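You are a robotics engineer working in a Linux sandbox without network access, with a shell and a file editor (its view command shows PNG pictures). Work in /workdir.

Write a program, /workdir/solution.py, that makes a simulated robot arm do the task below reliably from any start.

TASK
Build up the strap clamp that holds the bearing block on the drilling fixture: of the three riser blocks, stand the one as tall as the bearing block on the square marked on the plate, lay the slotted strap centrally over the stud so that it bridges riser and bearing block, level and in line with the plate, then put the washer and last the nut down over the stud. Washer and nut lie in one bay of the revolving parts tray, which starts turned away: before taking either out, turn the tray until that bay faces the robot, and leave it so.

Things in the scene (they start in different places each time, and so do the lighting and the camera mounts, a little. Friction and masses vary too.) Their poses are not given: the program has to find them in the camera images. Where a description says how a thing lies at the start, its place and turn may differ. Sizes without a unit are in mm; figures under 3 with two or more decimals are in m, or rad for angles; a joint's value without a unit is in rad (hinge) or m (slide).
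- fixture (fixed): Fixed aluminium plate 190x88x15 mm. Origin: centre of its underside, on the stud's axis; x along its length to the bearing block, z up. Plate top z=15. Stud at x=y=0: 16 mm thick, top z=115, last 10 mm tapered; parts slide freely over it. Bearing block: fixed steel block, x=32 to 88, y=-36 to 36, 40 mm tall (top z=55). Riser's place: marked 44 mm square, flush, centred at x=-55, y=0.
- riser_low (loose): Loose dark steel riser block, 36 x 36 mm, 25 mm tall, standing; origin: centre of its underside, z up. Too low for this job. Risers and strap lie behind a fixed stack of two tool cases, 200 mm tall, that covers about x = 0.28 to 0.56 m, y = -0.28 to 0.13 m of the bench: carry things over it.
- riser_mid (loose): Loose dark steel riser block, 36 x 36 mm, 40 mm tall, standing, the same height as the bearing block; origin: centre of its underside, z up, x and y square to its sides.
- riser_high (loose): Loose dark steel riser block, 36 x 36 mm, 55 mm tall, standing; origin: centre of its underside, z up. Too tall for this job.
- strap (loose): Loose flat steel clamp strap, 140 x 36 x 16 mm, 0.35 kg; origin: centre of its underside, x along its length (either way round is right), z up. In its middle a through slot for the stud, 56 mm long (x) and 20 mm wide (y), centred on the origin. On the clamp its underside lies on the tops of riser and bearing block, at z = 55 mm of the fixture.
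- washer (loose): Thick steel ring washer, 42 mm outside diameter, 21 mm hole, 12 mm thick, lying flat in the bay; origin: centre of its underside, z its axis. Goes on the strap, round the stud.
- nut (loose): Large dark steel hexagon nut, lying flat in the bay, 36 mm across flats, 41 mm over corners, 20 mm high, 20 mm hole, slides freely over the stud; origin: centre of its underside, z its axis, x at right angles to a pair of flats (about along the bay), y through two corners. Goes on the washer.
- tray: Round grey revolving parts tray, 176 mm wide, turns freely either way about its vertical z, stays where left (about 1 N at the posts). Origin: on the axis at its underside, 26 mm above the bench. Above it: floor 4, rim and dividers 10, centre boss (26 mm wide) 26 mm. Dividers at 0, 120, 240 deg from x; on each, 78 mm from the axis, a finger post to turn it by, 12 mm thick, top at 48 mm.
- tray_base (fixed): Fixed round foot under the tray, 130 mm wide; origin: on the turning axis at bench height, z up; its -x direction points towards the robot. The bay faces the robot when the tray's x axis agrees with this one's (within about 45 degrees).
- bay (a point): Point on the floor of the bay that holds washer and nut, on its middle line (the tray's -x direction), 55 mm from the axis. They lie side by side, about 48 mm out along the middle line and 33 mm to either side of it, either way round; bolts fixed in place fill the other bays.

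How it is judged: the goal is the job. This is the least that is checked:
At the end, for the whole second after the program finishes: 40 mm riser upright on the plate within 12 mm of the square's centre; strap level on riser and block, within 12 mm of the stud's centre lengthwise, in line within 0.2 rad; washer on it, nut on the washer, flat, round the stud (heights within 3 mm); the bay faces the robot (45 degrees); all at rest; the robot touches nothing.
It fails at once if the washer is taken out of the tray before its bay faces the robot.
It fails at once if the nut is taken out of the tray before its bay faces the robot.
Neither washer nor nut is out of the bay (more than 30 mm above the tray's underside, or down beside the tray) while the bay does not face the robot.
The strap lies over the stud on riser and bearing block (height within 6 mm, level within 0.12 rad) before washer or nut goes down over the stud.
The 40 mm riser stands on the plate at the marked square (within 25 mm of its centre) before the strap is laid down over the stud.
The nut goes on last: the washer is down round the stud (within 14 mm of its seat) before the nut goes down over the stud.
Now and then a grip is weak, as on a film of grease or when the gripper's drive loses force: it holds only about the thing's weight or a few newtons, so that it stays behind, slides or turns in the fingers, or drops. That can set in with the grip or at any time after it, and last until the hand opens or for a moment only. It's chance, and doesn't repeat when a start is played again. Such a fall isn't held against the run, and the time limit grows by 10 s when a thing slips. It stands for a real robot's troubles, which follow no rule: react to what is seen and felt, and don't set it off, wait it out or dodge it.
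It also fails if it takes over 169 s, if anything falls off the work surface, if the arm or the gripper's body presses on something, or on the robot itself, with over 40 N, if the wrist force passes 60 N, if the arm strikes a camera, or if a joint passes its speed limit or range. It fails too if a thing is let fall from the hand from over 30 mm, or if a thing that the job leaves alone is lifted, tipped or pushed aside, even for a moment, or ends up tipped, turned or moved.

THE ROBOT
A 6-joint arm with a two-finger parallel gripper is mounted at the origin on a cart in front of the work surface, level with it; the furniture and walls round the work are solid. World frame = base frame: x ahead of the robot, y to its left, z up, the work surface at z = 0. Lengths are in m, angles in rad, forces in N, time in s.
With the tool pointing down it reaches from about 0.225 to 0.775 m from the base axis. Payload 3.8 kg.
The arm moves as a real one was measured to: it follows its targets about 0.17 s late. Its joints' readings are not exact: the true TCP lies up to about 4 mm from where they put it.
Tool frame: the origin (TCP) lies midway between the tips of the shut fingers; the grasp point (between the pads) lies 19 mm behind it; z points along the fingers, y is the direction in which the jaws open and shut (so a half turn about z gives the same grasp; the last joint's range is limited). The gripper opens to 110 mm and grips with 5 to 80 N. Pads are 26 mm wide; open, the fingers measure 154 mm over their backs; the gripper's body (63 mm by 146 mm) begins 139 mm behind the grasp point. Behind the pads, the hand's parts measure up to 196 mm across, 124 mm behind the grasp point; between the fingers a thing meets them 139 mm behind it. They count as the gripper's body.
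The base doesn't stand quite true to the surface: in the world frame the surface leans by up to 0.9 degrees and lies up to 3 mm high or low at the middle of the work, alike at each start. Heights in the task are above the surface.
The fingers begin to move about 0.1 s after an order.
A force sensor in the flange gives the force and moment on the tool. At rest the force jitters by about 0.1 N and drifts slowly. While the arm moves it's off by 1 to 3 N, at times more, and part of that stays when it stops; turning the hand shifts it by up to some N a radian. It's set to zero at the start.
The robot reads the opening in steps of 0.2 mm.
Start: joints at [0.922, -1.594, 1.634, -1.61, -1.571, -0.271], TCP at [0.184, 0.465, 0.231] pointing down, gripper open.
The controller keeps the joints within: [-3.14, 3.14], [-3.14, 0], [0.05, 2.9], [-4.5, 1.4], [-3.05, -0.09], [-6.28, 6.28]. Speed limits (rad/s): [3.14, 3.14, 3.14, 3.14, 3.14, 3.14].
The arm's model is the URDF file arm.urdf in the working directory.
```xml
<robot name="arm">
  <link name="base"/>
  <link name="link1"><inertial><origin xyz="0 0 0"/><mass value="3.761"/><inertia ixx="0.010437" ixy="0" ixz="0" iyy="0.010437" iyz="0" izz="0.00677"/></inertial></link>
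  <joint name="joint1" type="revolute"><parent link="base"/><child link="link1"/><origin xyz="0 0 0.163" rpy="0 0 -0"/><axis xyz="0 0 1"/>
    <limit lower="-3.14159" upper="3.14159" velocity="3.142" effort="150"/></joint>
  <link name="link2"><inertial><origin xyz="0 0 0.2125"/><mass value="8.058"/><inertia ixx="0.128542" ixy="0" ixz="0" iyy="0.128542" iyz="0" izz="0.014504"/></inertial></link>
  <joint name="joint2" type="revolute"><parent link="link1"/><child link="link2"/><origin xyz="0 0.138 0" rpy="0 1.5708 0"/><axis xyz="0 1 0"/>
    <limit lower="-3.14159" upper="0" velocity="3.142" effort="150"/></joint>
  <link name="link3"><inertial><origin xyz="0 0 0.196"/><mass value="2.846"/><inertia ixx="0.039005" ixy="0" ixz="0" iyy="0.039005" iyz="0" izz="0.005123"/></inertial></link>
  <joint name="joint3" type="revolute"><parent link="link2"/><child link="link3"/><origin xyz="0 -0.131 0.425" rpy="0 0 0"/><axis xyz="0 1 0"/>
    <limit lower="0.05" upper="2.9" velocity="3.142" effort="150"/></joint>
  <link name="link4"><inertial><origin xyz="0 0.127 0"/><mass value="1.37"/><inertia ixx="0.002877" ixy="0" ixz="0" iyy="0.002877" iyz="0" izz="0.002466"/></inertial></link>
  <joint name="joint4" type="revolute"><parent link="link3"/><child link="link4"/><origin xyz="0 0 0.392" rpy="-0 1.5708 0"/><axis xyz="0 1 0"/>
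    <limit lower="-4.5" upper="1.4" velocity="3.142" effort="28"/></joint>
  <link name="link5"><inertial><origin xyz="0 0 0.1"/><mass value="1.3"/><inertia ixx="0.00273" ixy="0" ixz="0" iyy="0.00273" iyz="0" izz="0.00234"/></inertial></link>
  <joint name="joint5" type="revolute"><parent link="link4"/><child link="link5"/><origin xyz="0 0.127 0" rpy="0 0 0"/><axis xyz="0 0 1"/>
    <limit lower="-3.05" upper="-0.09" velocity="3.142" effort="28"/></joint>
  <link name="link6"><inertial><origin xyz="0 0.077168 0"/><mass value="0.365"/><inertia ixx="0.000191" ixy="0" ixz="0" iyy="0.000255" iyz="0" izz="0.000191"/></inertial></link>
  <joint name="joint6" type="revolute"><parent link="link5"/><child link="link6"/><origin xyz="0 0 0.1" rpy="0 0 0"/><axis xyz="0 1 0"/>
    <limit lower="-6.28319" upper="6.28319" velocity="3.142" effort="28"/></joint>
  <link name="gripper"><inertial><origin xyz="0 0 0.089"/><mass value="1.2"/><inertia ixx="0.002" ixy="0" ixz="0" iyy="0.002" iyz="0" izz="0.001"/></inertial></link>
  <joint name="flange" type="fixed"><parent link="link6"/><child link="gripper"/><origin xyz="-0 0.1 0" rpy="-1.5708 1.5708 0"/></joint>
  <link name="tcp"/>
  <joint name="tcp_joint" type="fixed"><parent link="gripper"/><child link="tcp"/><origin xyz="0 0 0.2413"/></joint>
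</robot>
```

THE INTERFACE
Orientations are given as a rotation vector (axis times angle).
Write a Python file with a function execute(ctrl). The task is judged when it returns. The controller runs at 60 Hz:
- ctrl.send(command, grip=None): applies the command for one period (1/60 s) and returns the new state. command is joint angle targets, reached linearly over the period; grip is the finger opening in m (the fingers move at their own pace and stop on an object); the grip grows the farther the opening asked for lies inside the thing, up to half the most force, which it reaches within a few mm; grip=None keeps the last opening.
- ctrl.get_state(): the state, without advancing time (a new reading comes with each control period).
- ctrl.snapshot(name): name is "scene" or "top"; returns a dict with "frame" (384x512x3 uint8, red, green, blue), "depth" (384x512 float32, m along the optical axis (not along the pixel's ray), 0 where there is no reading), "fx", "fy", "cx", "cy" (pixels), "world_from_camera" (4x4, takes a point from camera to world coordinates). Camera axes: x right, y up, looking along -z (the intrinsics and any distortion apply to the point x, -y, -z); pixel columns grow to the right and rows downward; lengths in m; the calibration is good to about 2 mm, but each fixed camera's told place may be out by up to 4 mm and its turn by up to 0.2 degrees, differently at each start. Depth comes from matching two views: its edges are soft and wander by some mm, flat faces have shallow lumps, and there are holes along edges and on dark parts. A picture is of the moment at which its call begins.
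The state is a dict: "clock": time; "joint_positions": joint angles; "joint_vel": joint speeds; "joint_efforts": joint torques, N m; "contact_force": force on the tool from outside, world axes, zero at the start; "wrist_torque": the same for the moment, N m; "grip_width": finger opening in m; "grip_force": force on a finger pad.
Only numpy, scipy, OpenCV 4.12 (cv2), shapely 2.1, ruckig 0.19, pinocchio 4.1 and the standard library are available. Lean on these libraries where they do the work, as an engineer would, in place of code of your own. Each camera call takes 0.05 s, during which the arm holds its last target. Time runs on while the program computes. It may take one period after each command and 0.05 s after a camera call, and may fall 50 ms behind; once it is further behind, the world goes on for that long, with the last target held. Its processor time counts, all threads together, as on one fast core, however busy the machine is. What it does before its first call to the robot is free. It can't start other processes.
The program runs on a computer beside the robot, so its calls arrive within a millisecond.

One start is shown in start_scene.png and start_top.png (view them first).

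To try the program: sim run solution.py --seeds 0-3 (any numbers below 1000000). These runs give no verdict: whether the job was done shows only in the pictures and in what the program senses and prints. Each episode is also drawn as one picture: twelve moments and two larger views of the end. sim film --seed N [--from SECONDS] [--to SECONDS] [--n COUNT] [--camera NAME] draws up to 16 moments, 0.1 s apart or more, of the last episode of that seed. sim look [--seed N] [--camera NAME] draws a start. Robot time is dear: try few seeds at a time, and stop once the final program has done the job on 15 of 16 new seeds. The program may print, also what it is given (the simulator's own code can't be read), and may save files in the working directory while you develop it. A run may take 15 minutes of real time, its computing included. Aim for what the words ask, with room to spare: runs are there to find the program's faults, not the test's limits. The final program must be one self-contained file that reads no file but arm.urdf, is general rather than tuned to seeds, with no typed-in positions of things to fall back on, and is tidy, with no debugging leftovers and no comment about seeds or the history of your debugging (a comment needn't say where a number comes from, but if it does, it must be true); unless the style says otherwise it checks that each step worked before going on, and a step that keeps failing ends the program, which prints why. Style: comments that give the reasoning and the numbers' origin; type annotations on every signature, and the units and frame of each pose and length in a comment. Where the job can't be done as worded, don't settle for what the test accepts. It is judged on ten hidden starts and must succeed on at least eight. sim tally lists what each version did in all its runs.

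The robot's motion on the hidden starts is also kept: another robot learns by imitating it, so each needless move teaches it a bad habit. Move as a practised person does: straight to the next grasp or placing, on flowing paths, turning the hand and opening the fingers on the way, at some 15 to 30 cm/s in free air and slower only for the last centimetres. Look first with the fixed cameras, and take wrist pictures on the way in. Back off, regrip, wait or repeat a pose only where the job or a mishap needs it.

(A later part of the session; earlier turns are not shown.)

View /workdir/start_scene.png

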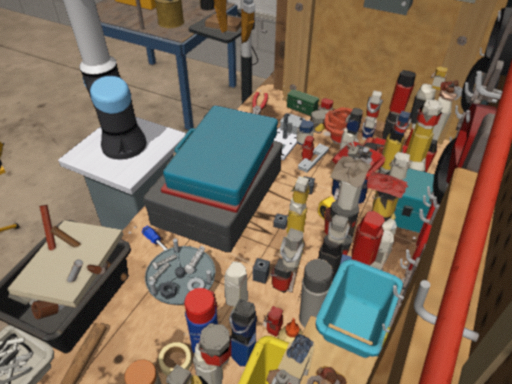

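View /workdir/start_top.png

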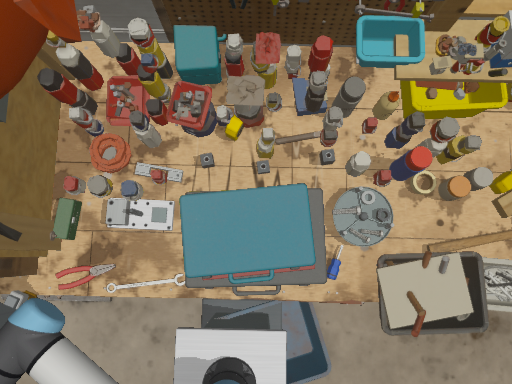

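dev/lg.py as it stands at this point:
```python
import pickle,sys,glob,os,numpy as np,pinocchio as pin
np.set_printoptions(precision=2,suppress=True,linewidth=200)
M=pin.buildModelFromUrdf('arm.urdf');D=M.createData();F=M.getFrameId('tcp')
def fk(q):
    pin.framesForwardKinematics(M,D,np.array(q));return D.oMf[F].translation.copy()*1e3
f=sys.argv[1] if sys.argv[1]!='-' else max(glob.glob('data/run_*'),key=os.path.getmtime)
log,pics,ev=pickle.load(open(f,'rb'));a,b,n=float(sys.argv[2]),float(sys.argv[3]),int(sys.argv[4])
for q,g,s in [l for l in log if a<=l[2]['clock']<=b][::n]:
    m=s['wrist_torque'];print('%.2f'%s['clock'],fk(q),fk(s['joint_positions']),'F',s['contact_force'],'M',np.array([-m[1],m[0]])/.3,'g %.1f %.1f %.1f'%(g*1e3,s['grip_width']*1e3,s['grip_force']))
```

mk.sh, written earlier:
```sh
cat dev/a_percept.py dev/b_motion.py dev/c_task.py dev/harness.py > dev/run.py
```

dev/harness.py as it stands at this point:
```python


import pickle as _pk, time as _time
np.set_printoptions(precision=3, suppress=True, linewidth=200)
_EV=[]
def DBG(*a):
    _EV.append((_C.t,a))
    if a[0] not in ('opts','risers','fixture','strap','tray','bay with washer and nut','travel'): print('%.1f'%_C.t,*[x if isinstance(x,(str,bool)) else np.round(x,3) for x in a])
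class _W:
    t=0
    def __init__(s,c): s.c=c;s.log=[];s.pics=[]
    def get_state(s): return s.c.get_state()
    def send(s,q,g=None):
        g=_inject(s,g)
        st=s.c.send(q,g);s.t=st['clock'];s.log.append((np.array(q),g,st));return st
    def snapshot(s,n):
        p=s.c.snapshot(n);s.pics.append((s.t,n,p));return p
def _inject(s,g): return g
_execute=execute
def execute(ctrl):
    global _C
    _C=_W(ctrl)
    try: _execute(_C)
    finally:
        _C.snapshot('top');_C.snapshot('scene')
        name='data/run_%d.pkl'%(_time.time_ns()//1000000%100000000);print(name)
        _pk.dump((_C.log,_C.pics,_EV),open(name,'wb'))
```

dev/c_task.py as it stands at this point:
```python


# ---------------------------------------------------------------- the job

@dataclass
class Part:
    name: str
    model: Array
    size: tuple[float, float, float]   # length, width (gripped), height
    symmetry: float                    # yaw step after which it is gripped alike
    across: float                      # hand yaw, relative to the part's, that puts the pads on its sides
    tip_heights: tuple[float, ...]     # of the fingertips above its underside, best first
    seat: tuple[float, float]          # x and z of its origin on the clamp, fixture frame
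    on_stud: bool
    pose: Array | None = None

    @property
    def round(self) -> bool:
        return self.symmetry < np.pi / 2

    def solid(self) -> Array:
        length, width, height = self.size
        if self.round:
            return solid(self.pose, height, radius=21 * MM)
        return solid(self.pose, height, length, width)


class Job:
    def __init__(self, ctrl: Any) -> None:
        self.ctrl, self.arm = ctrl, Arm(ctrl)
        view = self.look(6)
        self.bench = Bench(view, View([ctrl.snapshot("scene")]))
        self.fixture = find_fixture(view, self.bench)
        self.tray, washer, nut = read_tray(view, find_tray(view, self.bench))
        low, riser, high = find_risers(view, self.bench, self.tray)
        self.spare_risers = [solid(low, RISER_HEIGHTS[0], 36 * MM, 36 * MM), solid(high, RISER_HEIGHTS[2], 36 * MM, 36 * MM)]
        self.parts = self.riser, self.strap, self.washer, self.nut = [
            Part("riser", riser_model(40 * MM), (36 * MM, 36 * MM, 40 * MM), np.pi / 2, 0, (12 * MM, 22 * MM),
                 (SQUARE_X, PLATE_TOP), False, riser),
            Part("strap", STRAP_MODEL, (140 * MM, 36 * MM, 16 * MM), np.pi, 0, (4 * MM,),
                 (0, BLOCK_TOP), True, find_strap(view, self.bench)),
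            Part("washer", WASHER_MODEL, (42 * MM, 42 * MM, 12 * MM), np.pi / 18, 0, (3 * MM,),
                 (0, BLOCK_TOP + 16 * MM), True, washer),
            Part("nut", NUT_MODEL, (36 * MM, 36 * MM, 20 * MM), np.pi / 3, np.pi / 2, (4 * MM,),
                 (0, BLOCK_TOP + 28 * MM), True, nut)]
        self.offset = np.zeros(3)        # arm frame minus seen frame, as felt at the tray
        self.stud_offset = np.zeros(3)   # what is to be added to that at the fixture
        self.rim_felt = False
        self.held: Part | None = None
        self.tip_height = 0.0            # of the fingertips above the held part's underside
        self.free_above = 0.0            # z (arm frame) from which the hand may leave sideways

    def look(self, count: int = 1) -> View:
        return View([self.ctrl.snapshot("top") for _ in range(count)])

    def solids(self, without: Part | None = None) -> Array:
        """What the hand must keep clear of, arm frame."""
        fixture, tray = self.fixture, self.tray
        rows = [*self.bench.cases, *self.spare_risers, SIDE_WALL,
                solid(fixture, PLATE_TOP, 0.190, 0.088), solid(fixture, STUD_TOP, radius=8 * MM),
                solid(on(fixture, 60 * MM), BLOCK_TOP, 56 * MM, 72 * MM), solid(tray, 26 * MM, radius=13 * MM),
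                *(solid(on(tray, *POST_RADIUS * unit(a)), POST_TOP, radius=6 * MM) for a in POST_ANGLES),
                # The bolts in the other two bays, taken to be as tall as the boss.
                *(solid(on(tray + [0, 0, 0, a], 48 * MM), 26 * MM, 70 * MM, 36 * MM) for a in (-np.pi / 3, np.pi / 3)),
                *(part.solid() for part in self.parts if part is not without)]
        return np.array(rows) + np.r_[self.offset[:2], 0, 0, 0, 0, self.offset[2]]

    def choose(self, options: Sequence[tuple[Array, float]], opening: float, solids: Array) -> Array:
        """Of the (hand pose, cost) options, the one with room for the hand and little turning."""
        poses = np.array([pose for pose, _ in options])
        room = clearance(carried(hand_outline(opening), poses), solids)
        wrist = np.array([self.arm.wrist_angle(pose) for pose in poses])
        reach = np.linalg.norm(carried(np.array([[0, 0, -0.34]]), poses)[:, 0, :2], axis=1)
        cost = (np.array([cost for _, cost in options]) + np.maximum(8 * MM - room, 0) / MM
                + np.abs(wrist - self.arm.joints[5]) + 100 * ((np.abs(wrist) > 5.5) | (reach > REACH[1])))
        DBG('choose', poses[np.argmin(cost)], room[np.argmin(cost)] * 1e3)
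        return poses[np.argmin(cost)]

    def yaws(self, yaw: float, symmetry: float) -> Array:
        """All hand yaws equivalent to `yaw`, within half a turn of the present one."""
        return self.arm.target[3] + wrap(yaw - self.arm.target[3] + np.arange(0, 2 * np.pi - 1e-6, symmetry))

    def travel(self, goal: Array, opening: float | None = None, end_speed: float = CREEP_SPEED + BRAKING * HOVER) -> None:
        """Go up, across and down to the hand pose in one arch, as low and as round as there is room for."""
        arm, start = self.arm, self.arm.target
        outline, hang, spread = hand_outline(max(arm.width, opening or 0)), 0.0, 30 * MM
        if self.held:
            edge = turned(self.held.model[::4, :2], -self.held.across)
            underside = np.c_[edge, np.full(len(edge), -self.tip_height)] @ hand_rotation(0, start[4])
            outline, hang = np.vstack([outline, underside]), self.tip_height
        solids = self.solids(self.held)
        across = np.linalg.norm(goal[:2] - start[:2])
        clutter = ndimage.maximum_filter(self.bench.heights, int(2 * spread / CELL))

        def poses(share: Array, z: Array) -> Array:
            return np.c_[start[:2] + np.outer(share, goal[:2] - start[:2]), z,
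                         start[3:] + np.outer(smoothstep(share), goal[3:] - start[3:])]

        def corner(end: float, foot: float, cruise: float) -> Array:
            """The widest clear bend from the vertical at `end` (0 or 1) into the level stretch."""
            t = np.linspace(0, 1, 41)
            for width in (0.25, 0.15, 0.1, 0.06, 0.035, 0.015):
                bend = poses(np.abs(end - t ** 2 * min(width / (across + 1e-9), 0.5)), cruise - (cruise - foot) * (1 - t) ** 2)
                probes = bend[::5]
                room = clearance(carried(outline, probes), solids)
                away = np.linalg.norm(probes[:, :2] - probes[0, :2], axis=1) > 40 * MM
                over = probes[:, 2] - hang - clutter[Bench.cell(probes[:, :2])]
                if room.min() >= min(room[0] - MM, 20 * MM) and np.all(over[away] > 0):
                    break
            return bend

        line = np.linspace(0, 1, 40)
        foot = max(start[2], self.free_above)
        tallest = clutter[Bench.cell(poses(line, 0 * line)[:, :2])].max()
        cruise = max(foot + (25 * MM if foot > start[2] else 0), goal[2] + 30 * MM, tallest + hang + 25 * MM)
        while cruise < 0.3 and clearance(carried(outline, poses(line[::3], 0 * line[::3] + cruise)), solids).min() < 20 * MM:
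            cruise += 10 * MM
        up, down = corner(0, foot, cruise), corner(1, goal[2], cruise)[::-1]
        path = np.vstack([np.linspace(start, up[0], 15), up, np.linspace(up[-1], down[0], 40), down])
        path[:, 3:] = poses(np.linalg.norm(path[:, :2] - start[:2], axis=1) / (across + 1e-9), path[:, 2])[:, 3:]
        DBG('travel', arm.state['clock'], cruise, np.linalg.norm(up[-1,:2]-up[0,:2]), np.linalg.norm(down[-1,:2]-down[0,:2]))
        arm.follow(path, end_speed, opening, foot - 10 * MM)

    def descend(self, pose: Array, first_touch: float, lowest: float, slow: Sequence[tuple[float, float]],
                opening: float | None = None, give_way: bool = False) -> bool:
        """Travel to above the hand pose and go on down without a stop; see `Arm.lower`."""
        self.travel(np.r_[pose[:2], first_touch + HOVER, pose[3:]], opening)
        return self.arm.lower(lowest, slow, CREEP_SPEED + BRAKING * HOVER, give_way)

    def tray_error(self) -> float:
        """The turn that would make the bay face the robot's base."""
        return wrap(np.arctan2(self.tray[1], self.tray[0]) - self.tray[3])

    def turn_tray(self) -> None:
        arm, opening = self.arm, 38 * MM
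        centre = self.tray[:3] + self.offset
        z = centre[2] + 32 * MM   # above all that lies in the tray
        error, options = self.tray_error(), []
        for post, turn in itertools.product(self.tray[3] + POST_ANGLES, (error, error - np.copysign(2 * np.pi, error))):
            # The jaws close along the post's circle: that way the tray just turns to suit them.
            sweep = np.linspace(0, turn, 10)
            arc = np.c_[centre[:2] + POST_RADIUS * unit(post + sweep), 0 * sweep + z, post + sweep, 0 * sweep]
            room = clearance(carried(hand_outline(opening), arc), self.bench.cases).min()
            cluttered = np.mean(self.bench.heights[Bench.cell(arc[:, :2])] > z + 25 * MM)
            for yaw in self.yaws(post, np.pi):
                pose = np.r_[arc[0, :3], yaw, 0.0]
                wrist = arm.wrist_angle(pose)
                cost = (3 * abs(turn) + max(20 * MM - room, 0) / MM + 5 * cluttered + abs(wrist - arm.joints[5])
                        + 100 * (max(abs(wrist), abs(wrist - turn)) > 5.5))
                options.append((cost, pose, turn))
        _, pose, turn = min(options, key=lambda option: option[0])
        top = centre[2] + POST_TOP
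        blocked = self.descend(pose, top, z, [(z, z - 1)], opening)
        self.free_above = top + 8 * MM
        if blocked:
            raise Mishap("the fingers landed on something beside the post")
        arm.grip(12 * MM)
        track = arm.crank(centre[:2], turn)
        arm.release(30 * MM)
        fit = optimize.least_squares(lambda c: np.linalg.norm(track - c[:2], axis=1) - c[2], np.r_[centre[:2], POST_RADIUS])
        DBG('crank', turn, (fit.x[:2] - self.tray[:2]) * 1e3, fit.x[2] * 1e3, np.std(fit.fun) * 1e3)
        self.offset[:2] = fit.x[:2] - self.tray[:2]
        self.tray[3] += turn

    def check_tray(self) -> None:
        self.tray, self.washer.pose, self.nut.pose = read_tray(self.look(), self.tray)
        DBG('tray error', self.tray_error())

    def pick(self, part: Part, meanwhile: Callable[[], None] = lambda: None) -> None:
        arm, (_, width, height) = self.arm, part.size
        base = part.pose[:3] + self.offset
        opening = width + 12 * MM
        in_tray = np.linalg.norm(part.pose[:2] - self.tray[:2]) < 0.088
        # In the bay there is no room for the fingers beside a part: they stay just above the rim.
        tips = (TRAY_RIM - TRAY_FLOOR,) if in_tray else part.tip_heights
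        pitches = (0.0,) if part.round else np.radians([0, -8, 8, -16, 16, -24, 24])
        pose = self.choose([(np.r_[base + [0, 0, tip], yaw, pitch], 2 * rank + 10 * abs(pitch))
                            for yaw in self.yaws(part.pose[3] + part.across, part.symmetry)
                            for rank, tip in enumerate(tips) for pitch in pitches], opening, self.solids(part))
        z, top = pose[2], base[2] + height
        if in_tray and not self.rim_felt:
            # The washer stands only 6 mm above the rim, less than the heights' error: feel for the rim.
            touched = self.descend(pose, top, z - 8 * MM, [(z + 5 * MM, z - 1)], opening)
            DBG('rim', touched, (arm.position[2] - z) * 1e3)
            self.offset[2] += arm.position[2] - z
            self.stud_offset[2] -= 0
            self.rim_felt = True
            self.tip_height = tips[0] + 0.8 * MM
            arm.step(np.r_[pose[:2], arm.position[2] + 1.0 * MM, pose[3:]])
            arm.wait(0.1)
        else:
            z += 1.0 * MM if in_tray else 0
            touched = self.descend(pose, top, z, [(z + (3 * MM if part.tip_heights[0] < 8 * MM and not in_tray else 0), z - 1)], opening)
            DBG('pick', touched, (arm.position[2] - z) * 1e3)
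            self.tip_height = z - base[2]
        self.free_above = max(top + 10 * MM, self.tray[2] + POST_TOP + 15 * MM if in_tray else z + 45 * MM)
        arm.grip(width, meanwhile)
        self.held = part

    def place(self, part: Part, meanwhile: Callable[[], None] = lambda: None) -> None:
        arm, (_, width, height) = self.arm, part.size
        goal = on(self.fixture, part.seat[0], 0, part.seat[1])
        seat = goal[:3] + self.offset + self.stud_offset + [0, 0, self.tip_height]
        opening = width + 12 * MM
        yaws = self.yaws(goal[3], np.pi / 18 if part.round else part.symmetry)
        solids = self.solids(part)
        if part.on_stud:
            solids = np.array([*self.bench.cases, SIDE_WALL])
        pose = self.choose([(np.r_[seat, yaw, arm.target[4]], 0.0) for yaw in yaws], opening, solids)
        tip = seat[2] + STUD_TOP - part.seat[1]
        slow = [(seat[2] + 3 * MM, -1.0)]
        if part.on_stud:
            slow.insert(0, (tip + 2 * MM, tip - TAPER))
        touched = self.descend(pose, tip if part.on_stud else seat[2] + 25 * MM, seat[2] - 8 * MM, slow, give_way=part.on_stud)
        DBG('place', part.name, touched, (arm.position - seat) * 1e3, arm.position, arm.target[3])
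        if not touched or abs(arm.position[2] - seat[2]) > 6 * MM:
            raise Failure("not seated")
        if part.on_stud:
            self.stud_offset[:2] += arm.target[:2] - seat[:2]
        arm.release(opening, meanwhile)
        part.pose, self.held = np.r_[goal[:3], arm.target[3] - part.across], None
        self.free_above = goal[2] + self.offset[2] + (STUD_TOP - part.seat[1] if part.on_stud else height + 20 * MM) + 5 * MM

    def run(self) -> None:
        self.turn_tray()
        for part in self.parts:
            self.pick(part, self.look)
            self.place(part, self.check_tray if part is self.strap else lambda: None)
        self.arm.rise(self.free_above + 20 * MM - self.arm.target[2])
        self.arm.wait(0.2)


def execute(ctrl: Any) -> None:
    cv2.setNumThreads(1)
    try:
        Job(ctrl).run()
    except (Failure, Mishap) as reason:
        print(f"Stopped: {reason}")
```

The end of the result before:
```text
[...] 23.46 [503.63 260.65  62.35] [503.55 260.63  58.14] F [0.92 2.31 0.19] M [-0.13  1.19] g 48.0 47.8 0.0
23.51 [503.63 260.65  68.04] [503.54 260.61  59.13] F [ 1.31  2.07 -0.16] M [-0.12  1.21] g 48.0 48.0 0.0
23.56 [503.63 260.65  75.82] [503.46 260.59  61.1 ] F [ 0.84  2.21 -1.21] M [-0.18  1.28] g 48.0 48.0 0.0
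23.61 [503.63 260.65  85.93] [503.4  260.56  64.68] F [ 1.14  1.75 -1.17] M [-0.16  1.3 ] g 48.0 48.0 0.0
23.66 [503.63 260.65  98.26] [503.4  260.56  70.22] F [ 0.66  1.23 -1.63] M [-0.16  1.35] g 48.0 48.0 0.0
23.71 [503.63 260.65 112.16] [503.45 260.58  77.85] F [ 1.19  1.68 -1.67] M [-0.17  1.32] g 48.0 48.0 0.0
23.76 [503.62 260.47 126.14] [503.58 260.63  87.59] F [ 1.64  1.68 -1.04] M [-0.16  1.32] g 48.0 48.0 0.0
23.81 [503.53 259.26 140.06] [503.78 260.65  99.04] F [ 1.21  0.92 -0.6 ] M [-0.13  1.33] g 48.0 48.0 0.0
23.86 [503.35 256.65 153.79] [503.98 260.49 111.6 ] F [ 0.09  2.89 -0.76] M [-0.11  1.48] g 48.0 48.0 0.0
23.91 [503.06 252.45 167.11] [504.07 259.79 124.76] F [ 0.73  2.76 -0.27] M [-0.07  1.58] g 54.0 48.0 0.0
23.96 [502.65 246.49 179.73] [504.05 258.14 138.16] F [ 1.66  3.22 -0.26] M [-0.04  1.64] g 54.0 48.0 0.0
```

```bash
cd /workdir; python dev/lg.py data/run_18620466.pkl 30.7 34 10;python dev/lg.py data/run_18620466.pkl 33.1 34 1; python - <<'E'
s=open('dev/harness.py').read()
s=s.replace("        _C.snapshot('top');_C.snapshot('scene')\n","        try:_C.snapshot('top');_C.snapshot('scene')\n        except BaseException:pass\n")
s=s.replace("        st=s.c.send(q,g);","        s.n=getattr(s,'n',0)+1\n        st=s.c.send(q,g);")
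open('dev/harness.py','w').write(s)
s=open('dev/c_task.py').read()
s=s.replace('''        pitches = (0.0,) if''','''        yaws = self.yaws(part.pose[3] + part.across, part.symmetry)
        if in_tray:
            # With the jaws along the bay, the inner finger comes down on a divider and neither gets behind a wall.
            yaws = yaws[np.abs(wrap(yaws - self.tray[3] - np.pi / 2, np.pi)) <= part.symmetry / 2]
        pitches = (0.0,) if''').replace("for yaw in self.yaws(part.pose[3] + part.across, part.symmetry)\n","for yaw in yaws\n").replace("z += 1.0 * MM if in_tray","z += 2.0 * MM if in_tray")
open('dev/c_task.py','w').write(s)
E
sh dev/mk.sh; sim run dev/run.py --seeds 5 | grep -v -e drawn -e printed; python dev/lg.py - 22.3 23.2 1
```

```text
30.70 [ 476.35 -280.88  197.3 ] [ 477.58 -305.22  161.39] F [-0.77 -2.15 -0.39] M [-0.05 -0.72] g 28.0 36.5 10.5
30.87 [ 475.16 -240.97  219.69] [ 476.85 -277.18  196.9 ] F [-0.21 -2.28 -0.63] M [-0.03 -0.6 ] g 28.0 36.5 10.5
31.03 [ 473.85 -196.82  228.69] [ 475.7  -237.75  218.43] F [-0.72 -1.77  0.11] M [-0.12 -0.24] g 28.0 36.5 10.5
31.20 [ 472.53 -152.66  229.88] [ 474.44 -194.16  227.62] F [-1.55 -1.11 -0.24] M [-0.08 -0.19] g 28.0 36.5 10.5
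31.37 [ 471.23 -109.26  229.88] [ 473.07 -150.17  229.6 ] F [-0.35 -1.65 -2.04] M [-0.05 -0.09] g 28.0 36.5 10.5
31.53 [469.95 -66.44 229.88] [ 471.75 -106.82  229.86] F [-0.69 -1.03 -1.21] M [-0.03 -0.13] g 28.0 36.5 10.5
31.70 [468.69 -23.96 229.88] [470.47 -64.03 229.86] F [-0.55 -2.05 -1.17] M [-0.04 -0.18] g 28.0 36.5 10.5
31.87 [467.42  18.47 229.88] [469.22 -21.57 229.86] F [-0.32 -2.   -2.69] M [-0.03 -0.15] g 28.0 36.5 10.5
32.03 [466.15  61.11 229.88] [467.94  20.86 229.84] F [-0.26 -3.47 -0.87] M [ 0.01 -0.19] g 28.0 36.5 10.5
32.20 [464.86 104.24 229.88] [466.67  63.5  229.81] F [-1.34 -2.08 -1.67] M [ 0.03 -0.16] g 28.0 36.5 10.5
32.37 [463.55 148.08 229.81] [465.4  106.63 229.85] F [-0.8  -3.04 -1.6 ] M [ 0.01 -0.18] g 28.0 36.5 10.5
32.53 [462.22 192.66 226.39] [464.14 150.47 229.37] F [-0.9  -2.74 -1.28] M [-0.   -0.16] g 28.0 36.5 10.5
32.70 [460.91 236.73 214.81] [462.9  194.9  225.05] F [ 1.11 -1.75  0.18] M [ 0.   -0.07] g 28.0 36.5 10.5
32.87 [459.8  273.97 188.06] [461.71 238.14 211.91] F [-1.09 -1.76 -1.06] M [0.03 0.16] g 28.0 36.5 10.5
33.03 [459.33 289.45 149.67] [460.66 272.57 183.66] F [-0.03 -0.55 -1.08] M [0.03 0.73] g 28.0 36.5 10.5
33.20 [459.31 290.21 129.21] [459.58 287.06 150.  ] F [-1.   -0.91 -1.93] M [-0.01  0.36] g 28.0 36.2 10.5
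33.10 [459.31 290.17 139.18] [460.18 280.78 169.22] F [-0.09 -1.36 -1.38] M [0.02 0.67] g 28.0 36.5 10.5
33.12 [459.31 290.21 137.01] [460.07 282.27 165.69] F [-0.61 -0.35 -1.14] M [0.   0.62] g 28.0 36.5 10.5
33.13 [459.31 290.21 135.23] [459.95 283.57 162.28] F [-0.4  -1.04 -1.62] M [0.01 0.53] g 28.0 36.5 10.5
33.15 [459.31 290.21 133.56] [459.85 284.67 158.97] F [-0.53 -1.23 -2.38] M [0.01 0.54] g 28.0 36.5 10.5
33.17 [459.31 290.21 132.01] [459.74 285.61 155.82] F [-0.58 -0.76 -2.22] M [0.   0.43] g 28.0 36.5 10.5
33.18 [459.31 290.21 130.56] [459.66 286.4  152.82] F [-0.34 -1.18 -2.68] M [0.05 0.35] g 28.0 36.5 10.5
33.20 [459.31 290.21 129.21] [459.58 287.06 150.  ] F [-1.   -0.91 -1.93] M [-0.01  0.36] g 28.0 36.2 10.5
33.22 [459.31 290.21 127.94] [459.51 287.62 147.33] F [-0.81 -0.61 -2.55] M [0.11 0.65] g 28.0 34.8 15.2
33.23 [459.31 290.21 126.76] [459.46 288.1  144.85] F [ 0.57 -0.75 -0.99] M [0.28 0.86] g 28.0 32.8 0.6
seed 5: stopped at 22.64 s: the force at the wrist passed 60 N (22.64 s, 0.31 s of it while the program computed)
  peaks (forces smoothed over 0.04 s; joint_speed as a share of its limit): {'wrist_N': 60.44, 'joint_speed': 0.37}
    5.6 grip 8.0 40.001
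    8.8 crank 2.344 [ 1.335 -2.694] 79.012 0.036
    8.8 choose [ 0.611 -0.136  0.013 -0.311  0.14 ] 14.719
    11.8 pick False 1.088
    12.1 grip 34.0 39.977
    12.1 choose [0.544 0.269 0.025 1.507 0.14 ] 10.191
    15.9 place riser True [0.087 0.067 0.315] [0.544 0.269 0.025] 1.507
    16.1 choose [0.683 0.175 0.003 1.808 0.   ] 32.215
    18.2 pick False 1.137
    18.4 grip 33.5 39.934
    18.4 choose [0.548 0.324 0.057 1.507 0.   ] 91.285
    22.4 place strap True [0.068 0.042 0.024] [0.548 0.324 0.057] 1.507
    22.4 tray error 0.057
    22.6 choose [ 0.475 -0.312  0.038  0.901  0.   ] 1.152
    data/run_18823331.pkl
1 run
22.31 [547.74 323.81  57.32] [547.88 323.86  56.99] F [-1.19 -4.65  9.52] M [-3.42 -2.21] g 22.0 33.5 41.8
22.32 [547.74 323.81  57.32] [547.88 323.86  57.03] F [-0.28 -4.33  6.99] M [-2.17 -1.73] g 22.0 33.5 41.7
22.34 [547.74 323.81  57.32] [547.87 323.86  57.06] F [ 0.04 -4.08  4.45] M [-1.17 -1.34] g 22.0 33.5 41.6
22.36 [547.74 323.81  57.32] [547.87 323.87  57.09] F [ 1.12 -3.55  3.04] M [-0.34 -1.05] g 22.0 33.5 41.6
22.38 [547.74 323.81  57.32] [547.86 323.85  57.1 ] F [ 1.37 -3.09  2.46] M [-0.09 -0.81] g 22.0 33.5 41.5
22.39 [547.74 323.81  57.32] [547.84 323.85  57.12] F [ 1.64 -3.43  1.62] M [-0.03 -0.74] g 22.0 33.5 41.3
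22.41 [547.74 323.81  57.32] [547.8  323.85  57.13] F [ 1.62 -3.38  1.15] M [ 0.05 -0.7 ] g 22.0 33.5 41.1
22.43 [547.74 323.81  57.32] [547.78 323.85  57.14] F [ 1.68 -3.01  0.8 ] M [ 0.14 -0.69] g 48.0 33.5 40.9
22.49 [547.74 323.81  57.32] [547.71 323.83  57.15] F [ 1.76 -3.08 -0.14] M [ 0.37 -0.54] g 48.0 33.5 40.5
22.51 [547.74 323.81  57.32] [547.7  323.82  57.16] F [ 1.82 -3.62 -0.6 ] M [ 0.4  -0.49] g 48.0 33.5 40.4
22.52 [547.74 323.81  57.32] [547.65 323.82  57.16] F [-4.8  -3.76  2.8 ] M [-6.93 -0.63] g 48.0 35.2 9.8
22.54 [547.74 323.81  57.32] [547.02 323.89  57.01] F [-32.85  -5.84  14.6 ] M [-32.79  -1.92] g 48.0 38.2 19.3
22.56 [547.74 323.81  57.32] [545.79 324.    56.77] F [-44.87  -9.91  28.4 ] M [-42.24  -6.06] g 48.0 41.0 27.4
22.57 [547.74 323.81  57.32] [544.87 324.09  56.79] F [-49.81 -11.59  31.65] M [-46.64  -7.91] g 48.0 43.0 29.9
22.59 [547.74 323.81  57.32] [544.25 324.14  56.89] F [-52.68 -12.1   31.79] M [-48.92  -8.69] g 48.0 44.2 31.1
22.61 [547.74 323.81  57.32] [543.8  324.16  56.95] F [-53.49 -11.99  31.41] M [-50.1   -9.12] g 48.0 45.2 31.6
22.62 [547.74 323.81  58.06] [543.47 324.18  57.  ] F [-53.95 -12.8   31.34] M [-50.8   -9.53] g 48.0 45.8 32.0
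```

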